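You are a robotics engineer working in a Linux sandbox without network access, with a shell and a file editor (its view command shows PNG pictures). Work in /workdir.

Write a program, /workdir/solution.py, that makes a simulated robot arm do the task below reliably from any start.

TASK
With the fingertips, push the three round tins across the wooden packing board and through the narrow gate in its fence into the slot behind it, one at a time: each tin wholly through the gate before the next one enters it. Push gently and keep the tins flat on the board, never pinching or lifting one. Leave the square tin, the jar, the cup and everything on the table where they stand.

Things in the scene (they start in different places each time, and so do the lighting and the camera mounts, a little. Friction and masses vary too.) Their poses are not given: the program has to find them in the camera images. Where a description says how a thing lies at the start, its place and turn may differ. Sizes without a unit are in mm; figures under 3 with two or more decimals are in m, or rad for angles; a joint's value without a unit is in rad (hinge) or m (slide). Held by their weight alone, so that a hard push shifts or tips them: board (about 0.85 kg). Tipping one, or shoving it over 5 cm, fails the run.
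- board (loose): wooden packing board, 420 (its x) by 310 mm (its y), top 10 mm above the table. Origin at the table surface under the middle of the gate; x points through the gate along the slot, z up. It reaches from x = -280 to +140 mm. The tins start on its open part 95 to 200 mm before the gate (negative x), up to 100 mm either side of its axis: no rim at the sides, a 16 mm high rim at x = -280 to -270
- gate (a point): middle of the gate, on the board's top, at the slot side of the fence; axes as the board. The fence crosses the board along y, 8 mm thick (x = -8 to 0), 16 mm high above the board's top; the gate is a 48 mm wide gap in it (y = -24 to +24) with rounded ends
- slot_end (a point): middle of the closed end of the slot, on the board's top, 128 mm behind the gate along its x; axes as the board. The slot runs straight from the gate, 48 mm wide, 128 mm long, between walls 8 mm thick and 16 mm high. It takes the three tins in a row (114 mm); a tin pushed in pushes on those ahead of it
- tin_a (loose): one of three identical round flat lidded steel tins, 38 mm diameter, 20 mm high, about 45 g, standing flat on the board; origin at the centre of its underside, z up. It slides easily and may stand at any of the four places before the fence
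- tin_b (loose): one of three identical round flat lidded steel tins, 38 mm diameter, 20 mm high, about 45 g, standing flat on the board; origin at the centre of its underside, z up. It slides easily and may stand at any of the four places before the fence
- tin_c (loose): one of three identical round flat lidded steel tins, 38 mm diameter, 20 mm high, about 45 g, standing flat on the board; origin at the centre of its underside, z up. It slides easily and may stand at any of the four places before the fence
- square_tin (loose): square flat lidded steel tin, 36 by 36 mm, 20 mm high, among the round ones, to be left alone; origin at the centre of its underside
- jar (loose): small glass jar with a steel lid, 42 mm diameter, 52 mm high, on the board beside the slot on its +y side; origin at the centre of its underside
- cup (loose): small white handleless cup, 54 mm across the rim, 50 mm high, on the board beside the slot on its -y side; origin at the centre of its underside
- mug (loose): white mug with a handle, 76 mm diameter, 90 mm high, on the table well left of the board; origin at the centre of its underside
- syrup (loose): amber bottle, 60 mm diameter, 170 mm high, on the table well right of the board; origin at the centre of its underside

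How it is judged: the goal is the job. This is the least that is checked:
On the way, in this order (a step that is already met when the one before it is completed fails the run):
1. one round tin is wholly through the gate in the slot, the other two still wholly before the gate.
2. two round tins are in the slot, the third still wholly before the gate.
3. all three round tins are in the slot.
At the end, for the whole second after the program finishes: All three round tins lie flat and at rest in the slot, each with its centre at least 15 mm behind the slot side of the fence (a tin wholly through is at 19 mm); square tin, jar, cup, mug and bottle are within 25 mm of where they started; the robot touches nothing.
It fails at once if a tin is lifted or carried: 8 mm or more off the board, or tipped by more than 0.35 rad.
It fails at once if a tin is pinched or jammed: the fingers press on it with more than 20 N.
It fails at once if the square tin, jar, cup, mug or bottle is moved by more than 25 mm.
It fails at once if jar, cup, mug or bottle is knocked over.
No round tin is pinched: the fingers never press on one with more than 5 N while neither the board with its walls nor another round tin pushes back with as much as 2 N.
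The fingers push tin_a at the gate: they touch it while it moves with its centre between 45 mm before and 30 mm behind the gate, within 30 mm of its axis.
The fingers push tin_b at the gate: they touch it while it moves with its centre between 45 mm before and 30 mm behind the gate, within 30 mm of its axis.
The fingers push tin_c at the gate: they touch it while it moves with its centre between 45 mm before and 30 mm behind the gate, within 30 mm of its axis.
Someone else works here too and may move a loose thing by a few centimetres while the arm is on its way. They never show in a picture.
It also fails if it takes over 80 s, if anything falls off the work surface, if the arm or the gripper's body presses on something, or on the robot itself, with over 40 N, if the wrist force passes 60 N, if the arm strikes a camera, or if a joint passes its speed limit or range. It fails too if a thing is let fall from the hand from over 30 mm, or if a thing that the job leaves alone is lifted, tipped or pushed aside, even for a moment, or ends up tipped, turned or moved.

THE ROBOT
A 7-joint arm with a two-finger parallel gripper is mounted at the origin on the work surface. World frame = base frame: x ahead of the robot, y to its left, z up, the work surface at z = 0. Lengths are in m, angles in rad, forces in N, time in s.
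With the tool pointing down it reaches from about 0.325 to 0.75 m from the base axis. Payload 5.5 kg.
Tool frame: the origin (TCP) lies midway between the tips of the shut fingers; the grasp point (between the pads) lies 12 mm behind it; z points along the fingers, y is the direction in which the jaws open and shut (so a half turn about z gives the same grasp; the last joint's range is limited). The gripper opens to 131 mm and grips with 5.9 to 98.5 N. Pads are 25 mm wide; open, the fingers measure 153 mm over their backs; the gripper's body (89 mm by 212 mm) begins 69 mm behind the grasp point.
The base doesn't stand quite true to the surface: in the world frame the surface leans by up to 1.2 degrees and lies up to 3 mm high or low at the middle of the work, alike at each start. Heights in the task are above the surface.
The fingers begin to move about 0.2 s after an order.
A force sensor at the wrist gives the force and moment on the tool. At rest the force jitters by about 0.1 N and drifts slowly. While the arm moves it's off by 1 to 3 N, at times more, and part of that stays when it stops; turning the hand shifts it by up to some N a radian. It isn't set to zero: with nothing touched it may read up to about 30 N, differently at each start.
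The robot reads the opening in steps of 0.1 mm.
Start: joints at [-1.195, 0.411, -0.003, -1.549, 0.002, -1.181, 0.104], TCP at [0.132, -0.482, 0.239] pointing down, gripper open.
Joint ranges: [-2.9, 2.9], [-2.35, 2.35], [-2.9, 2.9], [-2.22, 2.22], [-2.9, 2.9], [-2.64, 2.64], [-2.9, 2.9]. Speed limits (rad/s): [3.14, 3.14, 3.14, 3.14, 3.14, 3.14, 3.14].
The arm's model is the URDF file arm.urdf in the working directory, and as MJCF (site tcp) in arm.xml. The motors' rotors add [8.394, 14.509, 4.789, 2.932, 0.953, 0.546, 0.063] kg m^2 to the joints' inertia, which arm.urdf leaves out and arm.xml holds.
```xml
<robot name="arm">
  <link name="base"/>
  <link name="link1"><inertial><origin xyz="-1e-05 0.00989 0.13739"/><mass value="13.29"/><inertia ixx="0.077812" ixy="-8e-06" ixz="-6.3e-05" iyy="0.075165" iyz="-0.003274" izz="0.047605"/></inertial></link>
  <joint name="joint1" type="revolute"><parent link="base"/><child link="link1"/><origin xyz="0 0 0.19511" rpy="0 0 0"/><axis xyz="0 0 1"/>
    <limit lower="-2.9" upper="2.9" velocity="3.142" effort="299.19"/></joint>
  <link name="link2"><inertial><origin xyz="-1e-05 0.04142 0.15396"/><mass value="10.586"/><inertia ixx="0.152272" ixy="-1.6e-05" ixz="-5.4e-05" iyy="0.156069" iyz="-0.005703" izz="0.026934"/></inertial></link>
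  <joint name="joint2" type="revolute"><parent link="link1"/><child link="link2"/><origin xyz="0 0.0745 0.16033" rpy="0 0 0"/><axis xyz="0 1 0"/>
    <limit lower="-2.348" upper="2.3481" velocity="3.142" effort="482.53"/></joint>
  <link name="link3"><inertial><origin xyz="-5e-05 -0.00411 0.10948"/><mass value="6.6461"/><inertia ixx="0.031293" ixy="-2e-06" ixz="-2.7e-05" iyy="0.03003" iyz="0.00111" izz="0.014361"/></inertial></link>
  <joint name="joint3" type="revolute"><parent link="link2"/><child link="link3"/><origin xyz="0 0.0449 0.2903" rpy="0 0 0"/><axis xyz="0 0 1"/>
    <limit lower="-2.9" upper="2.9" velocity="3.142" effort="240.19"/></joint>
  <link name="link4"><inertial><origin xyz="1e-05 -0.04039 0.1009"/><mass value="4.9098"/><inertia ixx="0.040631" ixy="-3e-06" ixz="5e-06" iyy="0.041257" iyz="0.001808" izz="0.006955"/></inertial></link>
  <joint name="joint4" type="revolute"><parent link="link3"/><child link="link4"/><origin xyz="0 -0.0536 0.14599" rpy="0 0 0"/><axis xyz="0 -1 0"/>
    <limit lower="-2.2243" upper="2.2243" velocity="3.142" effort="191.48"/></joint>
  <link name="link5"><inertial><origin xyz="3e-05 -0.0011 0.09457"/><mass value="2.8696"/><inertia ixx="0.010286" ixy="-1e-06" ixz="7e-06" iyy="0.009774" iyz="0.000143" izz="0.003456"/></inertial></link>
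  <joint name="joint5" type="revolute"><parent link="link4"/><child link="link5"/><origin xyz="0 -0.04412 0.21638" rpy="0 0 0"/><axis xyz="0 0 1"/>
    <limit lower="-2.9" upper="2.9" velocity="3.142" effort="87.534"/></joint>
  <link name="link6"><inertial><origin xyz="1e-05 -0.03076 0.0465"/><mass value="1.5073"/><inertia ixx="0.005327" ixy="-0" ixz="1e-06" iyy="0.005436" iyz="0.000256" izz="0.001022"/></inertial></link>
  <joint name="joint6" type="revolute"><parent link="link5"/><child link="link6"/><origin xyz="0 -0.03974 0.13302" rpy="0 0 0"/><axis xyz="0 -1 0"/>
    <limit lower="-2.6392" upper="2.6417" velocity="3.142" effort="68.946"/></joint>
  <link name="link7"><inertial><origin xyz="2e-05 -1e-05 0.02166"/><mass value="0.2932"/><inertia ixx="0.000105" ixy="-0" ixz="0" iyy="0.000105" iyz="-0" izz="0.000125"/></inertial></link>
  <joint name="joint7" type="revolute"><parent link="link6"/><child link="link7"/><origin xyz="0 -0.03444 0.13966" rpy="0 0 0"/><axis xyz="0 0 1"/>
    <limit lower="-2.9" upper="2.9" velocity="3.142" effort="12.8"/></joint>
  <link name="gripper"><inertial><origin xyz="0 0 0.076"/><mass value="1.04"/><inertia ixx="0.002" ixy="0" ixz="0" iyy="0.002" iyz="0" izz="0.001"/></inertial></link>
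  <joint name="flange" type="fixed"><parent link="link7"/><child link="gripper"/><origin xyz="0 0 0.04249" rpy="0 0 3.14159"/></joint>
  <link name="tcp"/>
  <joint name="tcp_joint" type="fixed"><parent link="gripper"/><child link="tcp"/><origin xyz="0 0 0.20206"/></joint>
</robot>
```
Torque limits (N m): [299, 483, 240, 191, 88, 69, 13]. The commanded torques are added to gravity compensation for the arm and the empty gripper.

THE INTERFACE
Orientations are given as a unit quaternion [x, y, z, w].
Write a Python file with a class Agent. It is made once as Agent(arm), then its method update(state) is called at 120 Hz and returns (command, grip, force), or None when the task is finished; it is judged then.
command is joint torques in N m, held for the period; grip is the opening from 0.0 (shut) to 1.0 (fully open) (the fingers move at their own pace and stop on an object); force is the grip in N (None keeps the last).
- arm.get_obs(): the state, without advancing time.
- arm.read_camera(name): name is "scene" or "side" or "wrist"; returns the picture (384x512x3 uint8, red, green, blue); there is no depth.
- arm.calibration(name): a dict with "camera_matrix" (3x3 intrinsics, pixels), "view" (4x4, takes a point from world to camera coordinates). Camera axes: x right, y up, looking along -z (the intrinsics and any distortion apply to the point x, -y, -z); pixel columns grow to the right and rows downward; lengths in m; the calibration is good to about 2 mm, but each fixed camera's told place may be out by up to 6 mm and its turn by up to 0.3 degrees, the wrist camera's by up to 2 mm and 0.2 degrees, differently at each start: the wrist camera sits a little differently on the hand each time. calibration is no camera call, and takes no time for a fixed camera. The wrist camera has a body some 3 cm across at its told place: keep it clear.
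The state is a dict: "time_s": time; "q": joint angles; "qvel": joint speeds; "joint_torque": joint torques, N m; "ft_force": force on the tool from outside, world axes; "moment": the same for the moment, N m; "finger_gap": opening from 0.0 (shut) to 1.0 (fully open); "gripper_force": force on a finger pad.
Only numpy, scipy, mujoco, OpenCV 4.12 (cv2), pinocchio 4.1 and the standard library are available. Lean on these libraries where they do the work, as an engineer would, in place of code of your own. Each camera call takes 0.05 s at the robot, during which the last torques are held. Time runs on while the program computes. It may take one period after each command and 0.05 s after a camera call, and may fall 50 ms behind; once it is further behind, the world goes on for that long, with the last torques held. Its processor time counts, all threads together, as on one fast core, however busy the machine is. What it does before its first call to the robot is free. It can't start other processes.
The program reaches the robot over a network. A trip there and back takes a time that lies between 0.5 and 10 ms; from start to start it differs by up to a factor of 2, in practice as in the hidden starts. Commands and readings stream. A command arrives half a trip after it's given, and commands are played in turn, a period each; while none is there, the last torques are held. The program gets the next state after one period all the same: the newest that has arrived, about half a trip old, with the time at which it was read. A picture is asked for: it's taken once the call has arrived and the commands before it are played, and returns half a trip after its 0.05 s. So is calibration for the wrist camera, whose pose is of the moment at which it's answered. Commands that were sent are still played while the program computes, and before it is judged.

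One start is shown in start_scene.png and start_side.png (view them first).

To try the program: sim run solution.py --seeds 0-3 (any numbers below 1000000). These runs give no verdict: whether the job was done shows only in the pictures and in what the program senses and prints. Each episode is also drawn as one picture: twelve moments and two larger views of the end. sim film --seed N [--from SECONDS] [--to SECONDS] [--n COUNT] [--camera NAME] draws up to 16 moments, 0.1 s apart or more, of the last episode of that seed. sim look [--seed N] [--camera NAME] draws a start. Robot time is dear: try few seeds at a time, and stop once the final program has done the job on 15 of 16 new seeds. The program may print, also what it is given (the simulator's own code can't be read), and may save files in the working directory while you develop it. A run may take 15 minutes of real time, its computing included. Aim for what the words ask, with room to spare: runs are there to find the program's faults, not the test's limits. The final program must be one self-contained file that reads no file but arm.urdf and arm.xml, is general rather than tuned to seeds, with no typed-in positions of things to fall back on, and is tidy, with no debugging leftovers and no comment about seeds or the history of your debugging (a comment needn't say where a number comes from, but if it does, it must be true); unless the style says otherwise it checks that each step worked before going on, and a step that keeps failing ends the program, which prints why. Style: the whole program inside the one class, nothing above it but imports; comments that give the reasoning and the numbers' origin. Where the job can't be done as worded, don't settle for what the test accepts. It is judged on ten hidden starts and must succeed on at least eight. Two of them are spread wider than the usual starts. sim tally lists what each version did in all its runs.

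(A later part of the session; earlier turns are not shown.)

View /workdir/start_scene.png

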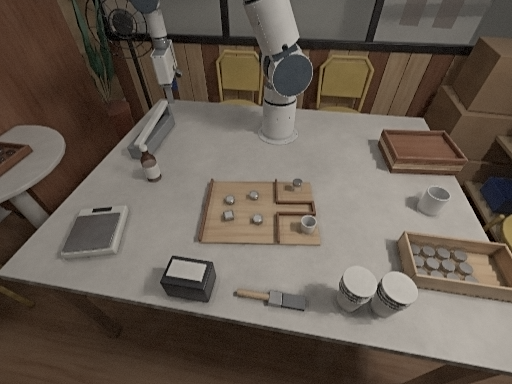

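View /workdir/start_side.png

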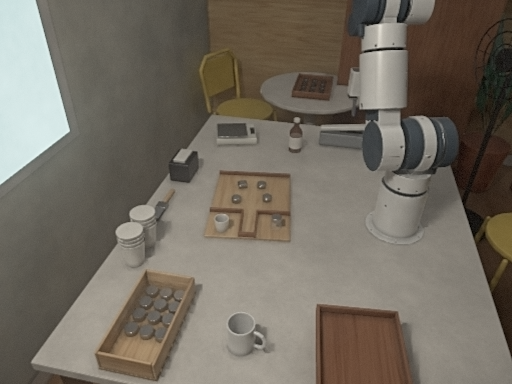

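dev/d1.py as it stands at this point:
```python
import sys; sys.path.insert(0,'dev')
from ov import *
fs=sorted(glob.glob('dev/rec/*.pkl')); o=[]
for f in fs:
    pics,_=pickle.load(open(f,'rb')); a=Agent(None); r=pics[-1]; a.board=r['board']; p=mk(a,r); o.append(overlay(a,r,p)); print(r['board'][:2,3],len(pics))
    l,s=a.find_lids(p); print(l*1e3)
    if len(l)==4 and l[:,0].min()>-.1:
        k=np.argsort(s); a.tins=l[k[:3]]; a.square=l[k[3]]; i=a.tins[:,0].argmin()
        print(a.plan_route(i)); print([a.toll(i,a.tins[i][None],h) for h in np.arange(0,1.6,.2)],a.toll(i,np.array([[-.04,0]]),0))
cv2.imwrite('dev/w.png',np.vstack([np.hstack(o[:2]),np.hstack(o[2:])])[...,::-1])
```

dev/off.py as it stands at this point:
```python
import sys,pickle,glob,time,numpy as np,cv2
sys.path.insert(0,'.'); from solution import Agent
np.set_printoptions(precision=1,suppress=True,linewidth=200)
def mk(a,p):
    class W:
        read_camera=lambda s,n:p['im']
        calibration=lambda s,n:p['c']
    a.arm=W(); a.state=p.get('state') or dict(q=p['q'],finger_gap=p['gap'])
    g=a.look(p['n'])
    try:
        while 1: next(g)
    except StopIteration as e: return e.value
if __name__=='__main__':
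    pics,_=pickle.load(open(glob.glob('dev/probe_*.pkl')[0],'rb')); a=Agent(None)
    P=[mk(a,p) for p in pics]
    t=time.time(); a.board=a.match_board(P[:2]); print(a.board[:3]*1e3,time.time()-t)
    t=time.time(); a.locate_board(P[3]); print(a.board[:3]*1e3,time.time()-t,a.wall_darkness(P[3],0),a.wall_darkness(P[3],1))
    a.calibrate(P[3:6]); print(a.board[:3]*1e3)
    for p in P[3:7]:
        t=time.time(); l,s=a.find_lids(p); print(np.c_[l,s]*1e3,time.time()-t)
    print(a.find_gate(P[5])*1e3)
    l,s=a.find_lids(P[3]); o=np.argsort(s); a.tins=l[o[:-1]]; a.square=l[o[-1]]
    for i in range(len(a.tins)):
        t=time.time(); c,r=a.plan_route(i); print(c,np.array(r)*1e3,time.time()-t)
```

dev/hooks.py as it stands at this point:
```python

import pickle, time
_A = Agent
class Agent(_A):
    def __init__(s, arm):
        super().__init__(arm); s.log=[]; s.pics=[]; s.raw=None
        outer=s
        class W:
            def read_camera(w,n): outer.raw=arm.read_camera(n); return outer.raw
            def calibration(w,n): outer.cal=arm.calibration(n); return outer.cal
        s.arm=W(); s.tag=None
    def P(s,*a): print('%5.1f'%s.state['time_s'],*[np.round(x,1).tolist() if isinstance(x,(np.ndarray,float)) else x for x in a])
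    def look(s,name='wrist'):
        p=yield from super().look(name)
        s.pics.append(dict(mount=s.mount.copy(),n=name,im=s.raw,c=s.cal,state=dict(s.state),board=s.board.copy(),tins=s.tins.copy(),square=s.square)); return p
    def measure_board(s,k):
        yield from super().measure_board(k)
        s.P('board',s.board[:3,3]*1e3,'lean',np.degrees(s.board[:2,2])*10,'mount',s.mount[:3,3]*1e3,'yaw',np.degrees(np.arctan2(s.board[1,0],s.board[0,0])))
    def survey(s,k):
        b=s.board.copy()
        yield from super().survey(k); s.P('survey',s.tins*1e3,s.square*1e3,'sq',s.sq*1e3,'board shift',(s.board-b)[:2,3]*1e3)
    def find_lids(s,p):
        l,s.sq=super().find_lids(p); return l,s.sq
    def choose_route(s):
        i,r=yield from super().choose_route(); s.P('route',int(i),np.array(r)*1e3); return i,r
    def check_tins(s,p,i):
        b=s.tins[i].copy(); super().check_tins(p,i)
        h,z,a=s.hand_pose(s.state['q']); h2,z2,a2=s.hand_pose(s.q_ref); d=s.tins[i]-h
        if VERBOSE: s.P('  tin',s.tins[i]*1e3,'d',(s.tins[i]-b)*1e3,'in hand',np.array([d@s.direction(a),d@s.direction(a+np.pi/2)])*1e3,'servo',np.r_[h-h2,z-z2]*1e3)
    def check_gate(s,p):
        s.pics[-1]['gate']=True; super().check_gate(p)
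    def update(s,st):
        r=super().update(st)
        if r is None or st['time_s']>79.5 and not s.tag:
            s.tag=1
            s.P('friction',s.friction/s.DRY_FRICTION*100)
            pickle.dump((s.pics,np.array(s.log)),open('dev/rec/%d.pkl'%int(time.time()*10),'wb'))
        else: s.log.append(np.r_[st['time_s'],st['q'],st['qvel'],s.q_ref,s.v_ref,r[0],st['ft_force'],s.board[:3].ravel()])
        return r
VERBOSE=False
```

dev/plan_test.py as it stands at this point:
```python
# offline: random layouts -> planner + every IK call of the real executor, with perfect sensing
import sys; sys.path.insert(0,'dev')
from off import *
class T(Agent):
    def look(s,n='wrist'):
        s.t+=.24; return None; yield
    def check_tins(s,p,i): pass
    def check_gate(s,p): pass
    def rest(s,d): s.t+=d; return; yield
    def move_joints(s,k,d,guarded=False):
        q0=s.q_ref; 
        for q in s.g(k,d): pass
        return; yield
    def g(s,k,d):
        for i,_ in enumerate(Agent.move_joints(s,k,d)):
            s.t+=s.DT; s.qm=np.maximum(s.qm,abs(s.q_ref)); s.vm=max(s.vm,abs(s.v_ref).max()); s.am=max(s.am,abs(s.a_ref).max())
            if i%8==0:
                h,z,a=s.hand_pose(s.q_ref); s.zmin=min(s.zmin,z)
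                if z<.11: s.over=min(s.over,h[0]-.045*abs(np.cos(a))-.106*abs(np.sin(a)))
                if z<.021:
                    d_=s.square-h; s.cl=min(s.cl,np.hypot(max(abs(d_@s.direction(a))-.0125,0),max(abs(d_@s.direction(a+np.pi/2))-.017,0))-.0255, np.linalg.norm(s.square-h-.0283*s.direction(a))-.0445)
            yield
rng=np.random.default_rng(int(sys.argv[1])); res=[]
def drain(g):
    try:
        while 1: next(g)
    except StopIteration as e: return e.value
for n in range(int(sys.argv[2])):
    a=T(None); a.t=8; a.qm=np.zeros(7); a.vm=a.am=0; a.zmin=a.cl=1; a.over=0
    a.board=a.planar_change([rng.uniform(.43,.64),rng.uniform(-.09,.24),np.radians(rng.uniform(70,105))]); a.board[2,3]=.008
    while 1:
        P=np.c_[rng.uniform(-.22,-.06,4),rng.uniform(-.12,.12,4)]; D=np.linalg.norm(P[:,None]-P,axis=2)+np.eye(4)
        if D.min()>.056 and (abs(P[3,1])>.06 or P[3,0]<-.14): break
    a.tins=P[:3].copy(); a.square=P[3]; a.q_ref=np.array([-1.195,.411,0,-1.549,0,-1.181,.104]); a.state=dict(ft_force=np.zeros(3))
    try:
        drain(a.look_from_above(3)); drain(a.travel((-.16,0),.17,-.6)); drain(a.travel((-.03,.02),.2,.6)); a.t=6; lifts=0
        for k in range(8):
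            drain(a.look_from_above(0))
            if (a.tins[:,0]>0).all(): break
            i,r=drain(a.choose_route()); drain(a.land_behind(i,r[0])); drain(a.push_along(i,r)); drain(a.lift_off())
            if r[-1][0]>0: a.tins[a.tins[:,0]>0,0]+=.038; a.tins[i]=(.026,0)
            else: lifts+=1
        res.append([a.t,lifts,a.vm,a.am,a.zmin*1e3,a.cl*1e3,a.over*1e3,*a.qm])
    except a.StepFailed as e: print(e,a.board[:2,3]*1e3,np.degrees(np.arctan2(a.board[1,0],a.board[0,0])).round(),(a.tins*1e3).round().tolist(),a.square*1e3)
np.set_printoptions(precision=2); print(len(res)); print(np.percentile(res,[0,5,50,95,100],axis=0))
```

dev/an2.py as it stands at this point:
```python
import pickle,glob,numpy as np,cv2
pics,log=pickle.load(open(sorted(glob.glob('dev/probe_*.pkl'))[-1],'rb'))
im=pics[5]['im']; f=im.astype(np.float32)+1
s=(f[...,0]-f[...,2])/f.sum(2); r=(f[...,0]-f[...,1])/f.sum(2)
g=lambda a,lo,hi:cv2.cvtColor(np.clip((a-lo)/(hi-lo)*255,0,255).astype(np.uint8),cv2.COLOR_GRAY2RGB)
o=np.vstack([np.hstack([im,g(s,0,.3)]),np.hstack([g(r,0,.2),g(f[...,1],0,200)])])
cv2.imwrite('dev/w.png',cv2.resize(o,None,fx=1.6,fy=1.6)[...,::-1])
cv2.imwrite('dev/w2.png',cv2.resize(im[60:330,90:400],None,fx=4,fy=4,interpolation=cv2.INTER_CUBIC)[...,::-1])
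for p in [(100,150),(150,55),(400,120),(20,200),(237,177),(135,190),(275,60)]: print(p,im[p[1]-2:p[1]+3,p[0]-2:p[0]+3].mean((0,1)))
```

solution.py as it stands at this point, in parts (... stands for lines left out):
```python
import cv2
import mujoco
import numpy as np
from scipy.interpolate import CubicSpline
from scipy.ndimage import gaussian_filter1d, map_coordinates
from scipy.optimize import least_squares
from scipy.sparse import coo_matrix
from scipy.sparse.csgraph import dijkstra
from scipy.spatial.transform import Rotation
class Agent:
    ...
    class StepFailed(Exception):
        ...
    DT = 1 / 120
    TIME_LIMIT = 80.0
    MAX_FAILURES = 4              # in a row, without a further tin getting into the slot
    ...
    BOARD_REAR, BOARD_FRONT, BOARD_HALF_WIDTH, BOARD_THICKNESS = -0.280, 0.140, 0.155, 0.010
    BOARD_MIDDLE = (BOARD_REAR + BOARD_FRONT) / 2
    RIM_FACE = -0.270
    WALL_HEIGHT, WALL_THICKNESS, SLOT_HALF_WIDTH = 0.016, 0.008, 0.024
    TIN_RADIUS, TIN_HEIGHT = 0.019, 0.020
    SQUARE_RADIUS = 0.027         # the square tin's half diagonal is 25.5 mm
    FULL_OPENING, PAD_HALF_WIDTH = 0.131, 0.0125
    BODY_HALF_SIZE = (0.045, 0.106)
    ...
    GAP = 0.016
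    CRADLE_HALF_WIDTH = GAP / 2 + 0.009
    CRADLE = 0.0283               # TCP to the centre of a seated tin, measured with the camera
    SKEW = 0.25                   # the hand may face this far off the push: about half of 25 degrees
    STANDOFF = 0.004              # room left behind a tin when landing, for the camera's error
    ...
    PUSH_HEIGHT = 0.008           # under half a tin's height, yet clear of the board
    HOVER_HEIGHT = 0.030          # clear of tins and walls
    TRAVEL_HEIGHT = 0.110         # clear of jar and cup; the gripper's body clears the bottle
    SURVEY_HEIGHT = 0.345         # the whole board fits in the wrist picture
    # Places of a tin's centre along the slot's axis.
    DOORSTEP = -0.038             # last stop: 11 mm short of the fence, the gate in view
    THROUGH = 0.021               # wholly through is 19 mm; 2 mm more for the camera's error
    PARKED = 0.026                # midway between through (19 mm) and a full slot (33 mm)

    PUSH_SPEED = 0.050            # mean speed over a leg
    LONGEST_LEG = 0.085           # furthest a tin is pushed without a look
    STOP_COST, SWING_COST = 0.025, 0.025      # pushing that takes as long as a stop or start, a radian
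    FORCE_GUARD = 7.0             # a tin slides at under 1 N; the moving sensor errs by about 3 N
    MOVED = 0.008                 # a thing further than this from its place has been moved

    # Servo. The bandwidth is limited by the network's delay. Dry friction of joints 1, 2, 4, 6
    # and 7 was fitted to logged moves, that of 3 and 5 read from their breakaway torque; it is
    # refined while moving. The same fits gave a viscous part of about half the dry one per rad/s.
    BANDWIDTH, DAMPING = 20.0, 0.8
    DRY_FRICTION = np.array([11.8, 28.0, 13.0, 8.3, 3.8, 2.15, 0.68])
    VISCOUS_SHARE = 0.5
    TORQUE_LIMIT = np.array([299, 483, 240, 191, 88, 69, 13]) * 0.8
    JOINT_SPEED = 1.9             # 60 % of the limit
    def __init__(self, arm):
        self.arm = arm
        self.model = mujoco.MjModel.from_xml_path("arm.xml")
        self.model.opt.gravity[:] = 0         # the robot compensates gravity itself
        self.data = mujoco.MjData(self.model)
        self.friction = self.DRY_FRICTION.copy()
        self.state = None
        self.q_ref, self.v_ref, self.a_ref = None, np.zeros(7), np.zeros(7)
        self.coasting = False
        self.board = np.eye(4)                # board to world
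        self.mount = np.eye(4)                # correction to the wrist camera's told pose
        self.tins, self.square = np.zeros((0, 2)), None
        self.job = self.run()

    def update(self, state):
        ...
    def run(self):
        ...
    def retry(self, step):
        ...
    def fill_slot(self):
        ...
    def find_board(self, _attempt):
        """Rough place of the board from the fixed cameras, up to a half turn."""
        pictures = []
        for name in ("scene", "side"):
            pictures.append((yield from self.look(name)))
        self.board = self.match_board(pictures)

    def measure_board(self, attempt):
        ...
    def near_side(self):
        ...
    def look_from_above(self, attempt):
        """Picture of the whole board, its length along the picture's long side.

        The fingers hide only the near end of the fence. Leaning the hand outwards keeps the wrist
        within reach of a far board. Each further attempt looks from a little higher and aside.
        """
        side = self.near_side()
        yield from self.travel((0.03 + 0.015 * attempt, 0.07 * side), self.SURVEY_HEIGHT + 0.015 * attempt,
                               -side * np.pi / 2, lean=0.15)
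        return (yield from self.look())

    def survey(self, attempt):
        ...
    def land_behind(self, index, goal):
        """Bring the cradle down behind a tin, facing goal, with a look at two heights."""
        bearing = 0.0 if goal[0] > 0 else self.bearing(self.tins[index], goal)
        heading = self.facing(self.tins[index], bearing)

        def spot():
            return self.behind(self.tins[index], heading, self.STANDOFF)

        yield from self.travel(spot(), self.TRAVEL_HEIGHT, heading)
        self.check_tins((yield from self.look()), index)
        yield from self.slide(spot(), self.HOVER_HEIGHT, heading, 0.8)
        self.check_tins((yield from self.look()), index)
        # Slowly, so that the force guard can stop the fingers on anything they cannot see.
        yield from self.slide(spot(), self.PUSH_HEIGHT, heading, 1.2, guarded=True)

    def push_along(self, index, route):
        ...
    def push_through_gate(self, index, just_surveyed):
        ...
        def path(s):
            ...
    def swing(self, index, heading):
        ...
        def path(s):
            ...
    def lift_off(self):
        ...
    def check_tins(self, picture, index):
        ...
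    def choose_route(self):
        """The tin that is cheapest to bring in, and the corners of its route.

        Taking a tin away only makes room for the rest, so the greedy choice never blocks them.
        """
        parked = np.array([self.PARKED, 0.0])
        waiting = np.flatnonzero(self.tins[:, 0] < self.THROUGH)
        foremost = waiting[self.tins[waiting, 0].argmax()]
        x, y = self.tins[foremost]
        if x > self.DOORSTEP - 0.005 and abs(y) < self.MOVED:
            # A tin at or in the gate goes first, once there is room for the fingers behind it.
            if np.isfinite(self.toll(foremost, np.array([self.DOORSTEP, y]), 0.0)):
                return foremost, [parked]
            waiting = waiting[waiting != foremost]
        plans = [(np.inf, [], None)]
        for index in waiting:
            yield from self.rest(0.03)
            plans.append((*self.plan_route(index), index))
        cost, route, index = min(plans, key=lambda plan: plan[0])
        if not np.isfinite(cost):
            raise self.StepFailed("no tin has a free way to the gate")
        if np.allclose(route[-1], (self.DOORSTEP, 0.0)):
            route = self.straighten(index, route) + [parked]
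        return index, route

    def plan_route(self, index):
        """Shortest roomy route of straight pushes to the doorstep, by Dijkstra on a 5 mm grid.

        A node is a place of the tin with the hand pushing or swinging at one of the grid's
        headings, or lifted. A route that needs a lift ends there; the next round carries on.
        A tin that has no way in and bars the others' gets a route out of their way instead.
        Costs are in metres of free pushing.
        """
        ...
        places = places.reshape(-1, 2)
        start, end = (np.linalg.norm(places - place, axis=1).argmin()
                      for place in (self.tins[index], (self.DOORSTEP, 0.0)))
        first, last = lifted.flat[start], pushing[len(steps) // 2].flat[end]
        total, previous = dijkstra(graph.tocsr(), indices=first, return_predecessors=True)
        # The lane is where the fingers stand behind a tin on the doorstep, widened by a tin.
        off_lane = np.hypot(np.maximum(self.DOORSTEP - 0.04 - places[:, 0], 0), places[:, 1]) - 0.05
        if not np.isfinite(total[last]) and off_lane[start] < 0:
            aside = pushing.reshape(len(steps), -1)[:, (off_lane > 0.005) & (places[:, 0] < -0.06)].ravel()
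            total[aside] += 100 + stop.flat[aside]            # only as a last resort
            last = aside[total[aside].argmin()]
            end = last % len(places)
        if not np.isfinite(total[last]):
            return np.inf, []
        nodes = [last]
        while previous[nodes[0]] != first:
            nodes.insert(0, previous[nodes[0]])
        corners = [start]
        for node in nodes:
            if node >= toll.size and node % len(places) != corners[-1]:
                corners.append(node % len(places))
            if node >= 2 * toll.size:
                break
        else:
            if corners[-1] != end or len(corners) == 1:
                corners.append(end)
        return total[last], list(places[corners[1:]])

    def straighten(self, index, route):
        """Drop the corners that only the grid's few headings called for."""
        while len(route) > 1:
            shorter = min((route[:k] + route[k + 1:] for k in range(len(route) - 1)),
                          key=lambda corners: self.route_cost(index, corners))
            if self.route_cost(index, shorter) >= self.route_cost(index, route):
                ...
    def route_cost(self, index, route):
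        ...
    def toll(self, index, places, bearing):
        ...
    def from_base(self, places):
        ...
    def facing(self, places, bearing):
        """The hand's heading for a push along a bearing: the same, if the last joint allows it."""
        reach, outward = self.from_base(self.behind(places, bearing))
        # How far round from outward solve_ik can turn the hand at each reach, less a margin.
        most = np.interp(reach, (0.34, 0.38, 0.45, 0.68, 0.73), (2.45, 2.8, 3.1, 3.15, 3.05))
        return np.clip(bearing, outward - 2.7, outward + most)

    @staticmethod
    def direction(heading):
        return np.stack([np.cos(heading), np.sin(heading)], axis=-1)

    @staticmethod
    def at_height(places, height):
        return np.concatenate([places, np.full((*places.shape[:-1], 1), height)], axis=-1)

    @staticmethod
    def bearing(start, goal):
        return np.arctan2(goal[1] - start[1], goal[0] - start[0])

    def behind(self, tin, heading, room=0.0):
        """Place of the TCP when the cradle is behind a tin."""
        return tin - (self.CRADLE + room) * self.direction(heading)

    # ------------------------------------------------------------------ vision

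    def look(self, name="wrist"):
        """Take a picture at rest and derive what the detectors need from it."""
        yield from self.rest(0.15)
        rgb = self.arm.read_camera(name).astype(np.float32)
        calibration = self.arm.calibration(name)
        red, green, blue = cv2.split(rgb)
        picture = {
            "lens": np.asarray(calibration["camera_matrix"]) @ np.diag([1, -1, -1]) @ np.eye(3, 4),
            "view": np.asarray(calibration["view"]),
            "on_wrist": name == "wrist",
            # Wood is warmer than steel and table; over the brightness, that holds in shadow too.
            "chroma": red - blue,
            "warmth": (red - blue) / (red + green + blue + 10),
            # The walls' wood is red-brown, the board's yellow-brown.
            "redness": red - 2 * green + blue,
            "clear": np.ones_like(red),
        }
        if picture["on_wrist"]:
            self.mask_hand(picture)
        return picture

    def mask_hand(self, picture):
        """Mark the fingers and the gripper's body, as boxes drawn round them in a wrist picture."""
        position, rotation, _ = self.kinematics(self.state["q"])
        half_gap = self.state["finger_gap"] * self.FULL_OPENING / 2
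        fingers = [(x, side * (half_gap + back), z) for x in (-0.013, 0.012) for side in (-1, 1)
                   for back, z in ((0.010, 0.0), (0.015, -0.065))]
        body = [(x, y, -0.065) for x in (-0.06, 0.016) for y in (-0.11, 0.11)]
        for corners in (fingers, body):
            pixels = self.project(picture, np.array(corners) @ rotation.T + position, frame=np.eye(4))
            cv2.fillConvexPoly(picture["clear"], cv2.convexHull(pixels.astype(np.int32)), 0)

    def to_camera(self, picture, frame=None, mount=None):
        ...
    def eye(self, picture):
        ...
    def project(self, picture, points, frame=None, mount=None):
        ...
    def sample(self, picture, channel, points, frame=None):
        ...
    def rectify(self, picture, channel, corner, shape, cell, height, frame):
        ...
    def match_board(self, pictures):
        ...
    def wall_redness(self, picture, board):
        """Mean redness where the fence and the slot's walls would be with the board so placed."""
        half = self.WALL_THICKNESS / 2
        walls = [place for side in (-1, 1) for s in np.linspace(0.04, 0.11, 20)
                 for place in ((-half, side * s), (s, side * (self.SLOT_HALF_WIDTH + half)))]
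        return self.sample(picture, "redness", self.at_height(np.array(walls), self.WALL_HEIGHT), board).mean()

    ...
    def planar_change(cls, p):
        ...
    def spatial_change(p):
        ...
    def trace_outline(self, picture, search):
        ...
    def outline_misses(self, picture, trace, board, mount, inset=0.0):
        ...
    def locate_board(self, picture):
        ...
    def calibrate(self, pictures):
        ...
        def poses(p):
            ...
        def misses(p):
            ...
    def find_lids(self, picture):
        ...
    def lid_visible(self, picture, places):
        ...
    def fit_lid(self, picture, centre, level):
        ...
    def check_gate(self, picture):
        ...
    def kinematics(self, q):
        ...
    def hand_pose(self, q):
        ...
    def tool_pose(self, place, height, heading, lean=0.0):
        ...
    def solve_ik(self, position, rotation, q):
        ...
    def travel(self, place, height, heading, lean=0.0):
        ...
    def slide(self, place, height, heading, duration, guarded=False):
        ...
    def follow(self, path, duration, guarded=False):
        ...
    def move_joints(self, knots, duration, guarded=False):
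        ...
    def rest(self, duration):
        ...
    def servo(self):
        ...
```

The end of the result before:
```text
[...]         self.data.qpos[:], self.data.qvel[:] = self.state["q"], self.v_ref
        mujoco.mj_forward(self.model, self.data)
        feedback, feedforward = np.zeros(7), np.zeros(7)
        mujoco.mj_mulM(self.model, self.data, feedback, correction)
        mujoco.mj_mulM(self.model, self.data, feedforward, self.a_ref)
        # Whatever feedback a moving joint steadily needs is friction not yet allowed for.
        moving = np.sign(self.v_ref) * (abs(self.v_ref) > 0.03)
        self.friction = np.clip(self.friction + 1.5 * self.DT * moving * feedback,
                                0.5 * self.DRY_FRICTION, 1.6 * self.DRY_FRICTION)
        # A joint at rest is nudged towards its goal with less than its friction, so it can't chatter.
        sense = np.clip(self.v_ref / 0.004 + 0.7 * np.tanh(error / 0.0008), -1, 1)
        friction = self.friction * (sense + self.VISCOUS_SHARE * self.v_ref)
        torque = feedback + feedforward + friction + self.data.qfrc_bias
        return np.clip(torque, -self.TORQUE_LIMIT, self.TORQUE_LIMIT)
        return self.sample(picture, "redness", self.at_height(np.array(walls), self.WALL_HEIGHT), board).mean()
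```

```bash
cd /workdir; python - <<'E'
exec(open('dev/ed.py').read())
rep('''        parked = np.array([self.PARKED, 0.0])
''','')
rep("return foremost, [parked]","return foremost, [np.array([self.PARKED, 0.0])]")
rep('''        if np.allclose(route[-1], (self.DOORSTEP, 0.0)):
            route = self.straighten(index, route) + [parked]
''','')
rep('''        if not np.isfinite(total[last]) and off_lane[start] < 0:
''','''        way_in = np.isfinite(total[last])
        if not way_in and off_lane[start] < 0:
''')
rep('''            if node >= 2 * toll.size:
                break
        else:
            if corners[-1] != end or len(corners) == 1:
                corners.append(end)
        return total[last], list(places[corners[1:]])
''','''            if node >= 2 * toll.size:         # lifted
                return total[last], list(places[corners[1:]])
        if corners[-1] != end or len(corners) == 1:
            corners.append(end)
        route = list(places[corners[1:]])
        if way_in:
            route = self.straighten(index, route) + [np.array([self.PARKED, 0.0])]
        return total[last], route
''')
rep("straight pushes to the doorstep, by Dijkstra","straight pushes into the slot, by Dijkstra")
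rep('''        yield from self.slide(spot(), self.PUSH_HEIGHT, heading, 1.2, guarded=True)
''','''        yield from self.slide(spot(), self.PUSH_HEIGHT, heading, 1.2, guarded=True)
        self.check_tins((yield from self.look()), index)
''')
rep("with a look at two heights","with a look at each height")
rep('''        return self.sample(picture, "redness", self.at_height(np.array(walls), self.WALL_HEIGHT), board).mean()
''','''        tops = self.at_height(np.array(walls), self.WALL_HEIGHT)
        return self.sample(picture, "redness", tops, board).mean()
''')
rep('''    STOP_COST, SWING_COST = 0.025, 0.025      # pushing that takes as long as a stop or start, a radian
''','''    STOP_COST = 0.025             # pushing that takes about as long as one stop or start
    SWING_COST = 0.025            # the same for a radian of swing
''')
rep('''            # Wood is warmer than steel and table; over the brightness, that holds in shadow too.
''','''            # Wood is warmer than steel and table. Divided by brightness, that holds in shadow too.
''')
save()
E
for i in 1 2; do OMP_NUM_THREADS=1 python dev/plan_test.py $i 100 > dev/pt$i.txt 2>&1 & done
cat > dev/tint.py <<'E'
import sys; sys.path.insert(0,'dev')
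from off import *
fs=[f for f in sorted(glob.glob('dev/old/*.pkl'))[4:]+sorted(glob.glob('dev/rec/*.pkl'))]
for gain in [(1,1,1),(1.06,1,.94),(1.12,1,.88),(.94,1,1.06),(.88,1,1.12),(.45,.45,.45),(1.4,1.4,1.4)]:
    out=[]
    for f in fs:
        pics,_=pickle.load(open(f,'rb')); a=Agent(None)
        for r in pics: r['im']=np.clip(r['im']*np.array(gain),0,255).astype(np.uint8)
        try:
            a.board=a.match_board([mk(a,r) for r in pics[:2]]); P=[mk(a,r) for r in pics[2:5]]; a.locate_board(P[0]); a.calibrate(P)
            e=abs(a.board-pics[5]['board'])[:3,3].max()*1e3; l,s=a.find_lids(mk(a,pics[5])); s=np.sort(s); bad=0
            for r in pics[6:]:
                p=mk(a,r); l2,_=a.find_lids(p); bad+=len(l2)==0
                if r.get('gate'): a.check_gate(p)
            out.append('%.1f/%d/%.1f/%d'%(e,len(l),(s[-1]-s[-2])*1e3 if len(l)>1 else 0,bad))
        except a.StepFailed as x: out.append(str(x)[:22])
    print(gain,out)
E
OMP_NUM_THREADS=1 python dev/tint.py; wait; cat dev/pt[12].txt
```

```text
(1, 1, 1) ['0.0/4/2.2/0', '0.0/4/2.2/0', '0.0/4/2.1/0', '0.0/4/2.1/0', '0.0/4/2.1/0', '0.0/4/2.1/0']
(1.06, 1, 0.94) ['1.1/4/2.2/0', '0.4/4/2.2/0', '0.8/4/2.1/0', '0.4/4/2.0/0', '0.1/4/2.0/0', '0.3/4/2.1/0']
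(1.12, 1, 0.88) ['the board is not to be', 'the board is not to be', 'the board is not to be', 'the gate is not where ', 'the board is not to be', 'the board is not to be']
(0.94, 1, 1.06) ['0.5/4/2.2/0', '0.9/4/2.2/0', '0.3/4/2.1/0', '2.4/4/2.2/0', '2.3/4/2.2/0', '1.9/4/2.0/0']
(0.88, 1, 1.12) ['the board is not to be', 'the board is not to be', 'the board is not to be', 'the board is not to be', '2.7/4/2.6/0', 'the board is not to be']
(0.45, 0.45, 0.45) ['0.3/4/2.1/0', '0.4/4/2.2/0', '0.1/4/2.1/0', '0.1/4/2.1/0', '0.1/4/2.1/0', '0.3/4/2.1/0']
(1.4, 1.4, 1.4) ['0.0/4/2.2/0', '0.1/4/2.2/0', '1.0/4/2.1/0', '0.3/4/2.1/0', '0.1/4/2.2/0', '0.2/4/2.0/0']
100
[[  46.65    0.      1.89    4.73    7.89    7.34 -327.26    1.19    0.71    0.      1.55    0.04    1.38    1.56]
 [  48.7     0.      1.9     5.11    7.95   11.58 -302.78    1.19    0.74    0.02    1.55    0.06    1.38    1.86]
 [  52.27    0.      1.9     5.78    8.     20.66 -288.33    1.19    0.92    0.16    1.91    0.18    1.42    2.35]
 [  59.42    0.      1.9     6.21    8.     59.34 -248.22    1.19    1.17    0.4     2.09    0.52    1.55    2.76]
 [  66.15    1.      1.9     6.97    8.     97.59 -214.31    1.19    1.17    0.54    2.1     0.52    1.69    2.8 ]]
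100
[[  47.      0.      1.9     4.76    7.44   12.11 -343.77    1.19    0.71    0.      1.55    0.02    1.38    1.48]
 [  48.32    0.      1.9     5.41    7.97   13.14 -303.8     1.19    0.74    0.02    1.55    0.06    1.38    1.79]
 [  52.69    0.      1.9     5.91    8.     25.16 -286.91    1.19    0.95    0.14    1.89    0.16    1.43    2.37]
 [  58.79    0.      1.9     6.28    8.     75.22 -246.3     1.19    1.17    0.36    2.09    0.52    1.56    2.76]
 [  76.36    2.      1.9     9.27    8.     83.42 -238.46    1.19    1.17    0.51    2.1     0.52    1.7     2.8 ]]
```

```bash
cd /workdir; python - <<'E'
exec(open('dev/ed.py').read())
rep('''    def look(self, name="wrist"):
        """Take a picture at rest and derive what the detectors need from it."""
''','''    def look(self, name="wrist", wide=False):
        """Take a picture at rest and derive what the detectors need from it.

        A wide picture shows much of the table, and sets the white balance for the close ones.
        """
''')
rep('''        red, green, blue = cv2.split(rgb)
''','''        if wide:
            self.white = self.table_colour(rgb)
        red, green, blue = cv2.split(rgb / self.white)
''')
rep('''    def mask_hand(''','''    @staticmethod
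    def table_colour(rgb):
        """Tint of the grey table: the cooler part of the picture's brighter half, less outliers."""
        pixels = rgb[::4, ::4].reshape(-1, 3) + 1
        pixels = pixels[pixels[:, 1] >= np.median(pixels[:, 1])]
        order = np.argsort(pixels[:, 0] / pixels[:, 2])
        colour = pixels[order[len(order) // 5:len(order) // 2]].mean(axis=0)
        return colour / colour.mean()

    def mask_hand(''')
rep("self.look(name)))","self.look(name, wide=True)))")
rep("        return (yield from self.look())\n","        return (yield from self.look(wide=True))\n")
rep('''        self.tins, self.square = np.zeros((0, 2)), None
''','''        self.white = np.ones(3, np.float32)   # colour of grey things in the present light
        self.tins, self.square = np.zeros((0, 2)), None
''')
save()
E
sed -i "s/g=a.look(p\['n'\])/g=a.look(p['n'],wide=p['n']!='wrist' or a.kinematics(a.state['q'])[0][2]>.3)/" dev/off.py
sed -i "s/def look(s,name='wrist'):/def look(s,name='wrist',wide=False):/; s/super().look(name)/super().look(name,wide)/" dev/hooks.py; sed -i "s/def look(s,n='wrist')/def look(s,n='wrist',wide=0)/" dev/plan_test.py
OMP_NUM_THREADS=1 python dev/tint.py
```

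```text
(1, 1, 1) ['0.3/4/2.1/0', '0.3/4/2.2/0', '0.2/4/2.1/0', '0.4/4/2.2/0', '0.4/4/2.2/0', '0.1/4/2.1/0']
(1.06, 1, 0.94) ['0.3/4/2.1/0', '0.4/4/2.1/0', '0.2/4/2.1/0', '0.3/4/2.1/0', '0.4/4/2.2/0', '0.2/4/2.1/0']
(1.12, 1, 0.88) ['0.2/4/2.2/0', '0.6/4/2.2/0', '0.1/4/2.1/0', '0.3/4/2.1/0', '0.3/4/2.2/0', '0.2/4/2.1/0']
(0.94, 1, 1.06) ['0.1/4/2.2/0', '0.6/4/2.2/0', '0.1/4/2.1/0', '0.7/4/2.1/0', '0.3/4/2.2/0', '0.3/4/2.1/0']
(0.88, 1, 1.12) ['0.4/4/2.1/0', '0.6/4/2.2/0', '0.0/4/2.1/0', '0.6/4/2.1/0', '0.2/4/2.2/0', '0.2/4/2.1/0']
(0.45, 0.45, 0.45) ['0.0/4/2.2/0', '0.3/4/2.3/0', '0.1/4/2.2/0', '0.3/4/2.2/0', '0.1/4/2.2/0', '0.3/4/2.1/0']
(1.4, 1.4, 1.4) ['0.2/4/2.2/0', '0.2/4/2.2/0', '1.2/4/2.1/0', '0.7/4/2.1/0', '0.3/4/2.2/0', '0.2/4/2.1/0']
```

```bash
cd /workdir; md5sum solution.py; sim run solution.py --seeds 1000-1003; sim run solution.py --seeds 1004-1007
```

```text
4b5043d337469878ee124f9db64d1a0e  solution.py
seed 1000: ran (52.49 s)
  peaks (forces smoothed over 0.04 s; joint_speed as a share of its limit): {'wrist_N': 2.67, 'joint_speed': 0.6}
  printed:
    Done: the tins are 26, 64, 102 mm behind the gate; the square tin is 0.2 mm from where it was first seen.
seed 1001: ran (53.3 s)
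  peaks (forces smoothed over 0.04 s; joint_speed as a share of its limit): {'wrist_N': 3.08, 'joint_speed': 0.6}
  printed:
    Done: the tins are 26, 65, 103 mm behind the gate; the square tin is 0.3 mm from where it was first seen.
seed 1002: ran (53.91 s)
  peaks (forces smoothed over 0.04 s; joint_speed as a share of its limit): {'wrist_N': 3.01, 'joint_speed': 0.6}
  printed:
    Done: the tins are 26, 64, 102 mm behind the gate; the square tin is 0.5 mm from where it was first seen.
seed 1003: ran (51.42 s)
  peaks (forces smoothed over 0.04 s; joint_speed as a share of its limit): {'wrist_N': 3.1, 'joint_speed': 0.6}
  printed:
    Done: the tins are 27, 65, 103 mm behind the gate; the square tin is 0.2 mm from where it was first seen.
seed 1000 drawn, picture: /workdir/pics/film_16_1000.png
seed 1001 drawn, picture: /workdir/pics/film_16_1001.png
seed 1002 drawn, picture: /workdir/pics/film_16_1002.png
seed 1003 drawn, picture: /workdir/pics/film_16_1003.png
4 run
seed 1004: ran (51.26 s)
  peaks (forces smoothed over 0.04 s; joint_speed as a share of its limit): {'wrist_N': 3.07, 'joint_speed': 0.6}
  printed:
    Done: the tins are 27, 65, 103 mm behind the gate; the square tin is 0.2 mm from where it was first seen.
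seed 1005: ran (51.88 s)
  peaks (forces smoothed over 0.04 s; joint_speed as a share of its limit): {'wrist_N': 2.65, 'joint_speed': 0.6}
  printed:
    Done: the tins are 26, 64, 103 mm behind the gate; the square tin is 0.4 mm from where it was first seen.
seed 1006: ran (52.76 s)
  peaks (forces smoothed over 0.04 s; joint_speed as a share of its limit): {'wrist_N': 2.74, 'joint_speed': 0.6}
  printed:
    Done: the tins are 26, 64, 102 mm behind the gate; the square tin is 0.2 mm from where it was first seen.
seed 1007: ran (54.7 s)
  peaks (forces smoothed over 0.04 s; joint_speed as a share of its limit): {'wrist_N': 2.79, 'joint_speed': 0.6}
  printed:
    Done: the tins are 26, 64, 102 mm behind the gate; the square tin is 0.1 mm from where it was first seen.
seed 1004 drawn, picture: /workdir/pics/film_20_1004.png
seed 1005 drawn, picture: /workdir/pics/film_20_1005.png
seed 1006 drawn, picture: /workdir/pics/film_20_1006.png
seed 1007 drawn, picture: /workdir/pics/film_20_1007.png
4 run
```

```bash
cd /workdir; sim run solution.py --seeds 1008-1011; sim run solution.py --seeds 1012-1015; python - <<'E'
import cv2,glob,numpy as np
t=[]
for s in range(1000,1016):
    im=cv2.imread(glob.glob(f'pics/film_*_{s}.png')[0]); a=im[675:985,190:600].copy(); cv2.putText(a,str(s),(150,25),0,.7,(0,0,255),2); t.append(a)
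cv2.imwrite('dev/w.png',np.vstack([np.hstack(t[i:i+4]) for i in range(0,16,4)]))
t=[]
for s in range(1000,1016):
    im=cv2.imread(glob.glob(f'pics/film_*_{s}.png')[0]); t.append(np.hstack([im[60:180,60:290],im[510:630,960:1190]]))
cv2.imwrite('dev/w2.png',np.vstack([np.hstack(t[i:i+4]) for i in range(0,16,4)]))
E
sim tally
```

View /workdir/dev/w.png

View /workdir/dev/w2.png

```text
seed 1008: ran (53.63 s)
  peaks (forces smoothed over 0.04 s; joint_speed as a share of its limit): {'wrist_N': 3.08, 'joint_speed': 0.6}
  printed:
    Done: the tins are 27, 65, 103 mm behind the gate; the square tin is 0.1 mm from where it was first seen.
seed 1009: ran (52.06 s)
  peaks (forces smoothed over 0.04 s; joint_speed as a share of its limit): {'wrist_N': 2.91, 'joint_speed': 0.6}
  printed:
    Done: the tins are 27, 65, 103 mm behind the gate; the square tin is 0.1 mm from where it was first seen.
seed 1010: ran (54.86 s)
  peaks (forces smoothed over 0.04 s; joint_speed as a share of its limit): {'wrist_N': 2.5, 'joint_speed': 0.6}
  printed:
    Done: the tins are 27, 65, 103 mm behind the gate; the square tin is 0.2 mm from where it was first seen.
seed 1011: ran (54.98 s, 0.05 s of it while the program computed)
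  peaks (forces smoothed over 0.04 s; joint_speed as a share of its limit): {'wrist_N': 2.7, 'joint_speed': 0.6}
  printed:
    Done: the tins are 26, 64, 102 mm behind the gate; the square tin is 0.2 mm from where it was first seen.
seed 1008 drawn, picture: /workdir/pics/film_24_1008.png
seed 1009 drawn, picture: /workdir/pics/film_24_1009.png
seed 1010 drawn, picture: /workdir/pics/film_24_1010.png
seed 1011 drawn, picture: /workdir/pics/film_24_1011.png
4 run
seed 1012: ran (52.68 s)
  peaks (forces smoothed over 0.04 s; joint_speed as a share of its limit): {'wrist_N': 2.73, 'joint_speed': 0.6}
  printed:
    Done: the tins are 27, 65, 103 mm behind the gate; the square tin is 0.1 mm from where it was first seen.
seed 1013: ran (55.48 s)
  peaks (forces smoothed over 0.04 s; joint_speed as a share of its limit): {'wrist_N': 3.11, 'joint_speed': 0.6}
  printed:
    Done: the tins are 26, 64, 102 mm behind the gate; the square tin is 0.1 mm from where it was first seen.
seed 1014: ran (52.11 s)
  peaks (forces smoothed over 0.04 s; joint_speed as a share of its limit): {'wrist_N': 2.44, 'joint_speed': 0.6}
  printed:
    Done: the tins are 27, 65, 103 mm behind the gate; the square tin is 0.3 mm from where it was first seen.
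seed 1015: ran (54.53 s)
  peaks (forces smoothed over 0.04 s; joint_speed as a share of its limit): {'wrist_N': 2.57, 'joint_speed': 0.6}
  printed:
    Done: the tins are 26, 64, 101 mm behind the gate; the square tin is 0.5 mm from where it was first seen.
seed 1012 drawn, picture: /workdir/pics/film_28_1012.png
seed 1013 drawn, picture: /workdir/pics/film_28_1013.png
seed 1014 drawn, picture: /workdir/pics/film_28_1014.png
seed 1015 drawn, picture: /workdir/pics/film_28_1015.png
4 run
version 1, dev/probe.py: 1 runs, on seeds 0; peak wrist force 3 N, highest fall 0 mm, largest shift of a thing to be left alone 0 mm
version 2, dev/dbg.py: 1 runs, on seeds 0; peak wrist force 5 N, highest fall 0 mm, largest shift of a thing to be left alone 0 mm
version 3, dev/dbg.py: 4 runs, on seeds 6,12,15,18; peak wrist force 4 N, highest fall 0 mm, largest shift of a thing to be left alone 0 mm
version 4, dev/dbg.py: 4 runs, on seeds 6,15-16,18; peak wrist force 3 N, highest fall 0 mm, largest shift of a thing to be left alone 0 mm
version 5, dev/dbg.py: 2 runs, on seeds 7,22; peak wrist force 11 N, highest fall 0 mm, largest shift of a thing to be left alone 0 mm
version 6, solution.py as it stands: 16 runs, on seeds 1000-1015; peak wrist force 3 N, highest fall 0 mm, largest shift of a thing to be left alone 0 mm
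```

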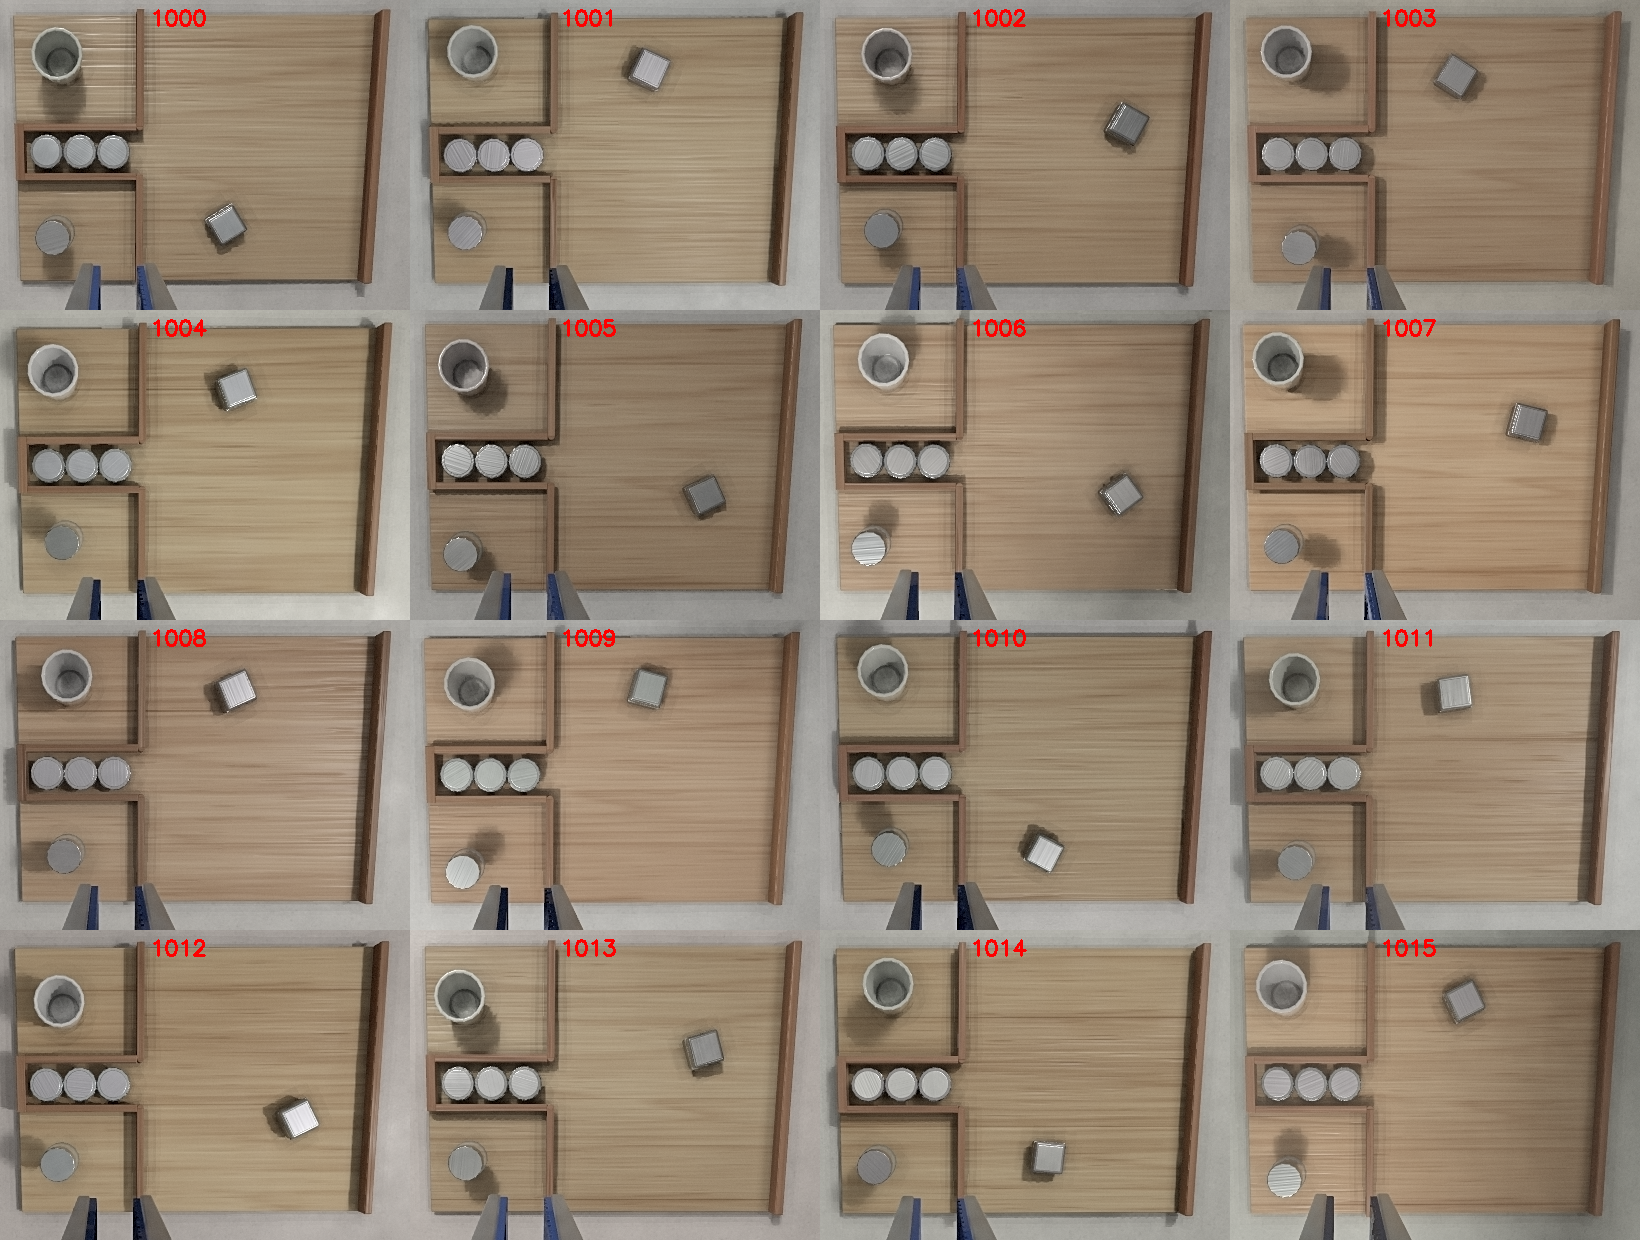

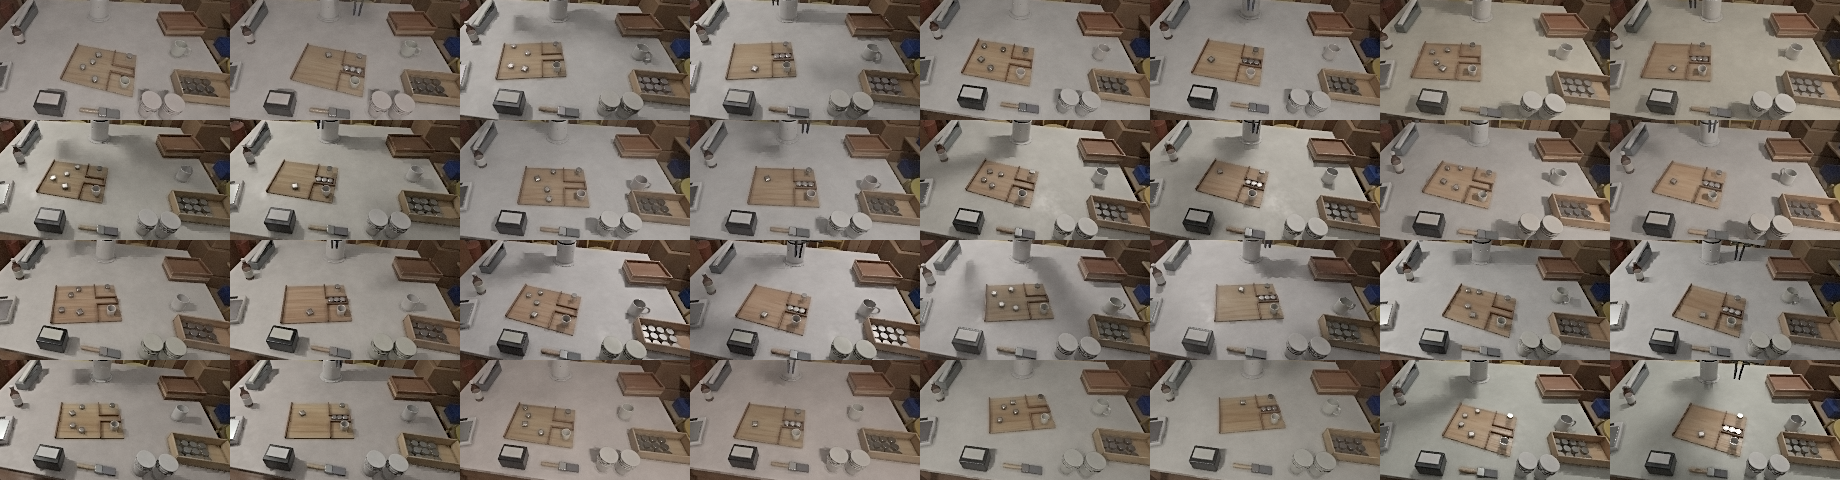

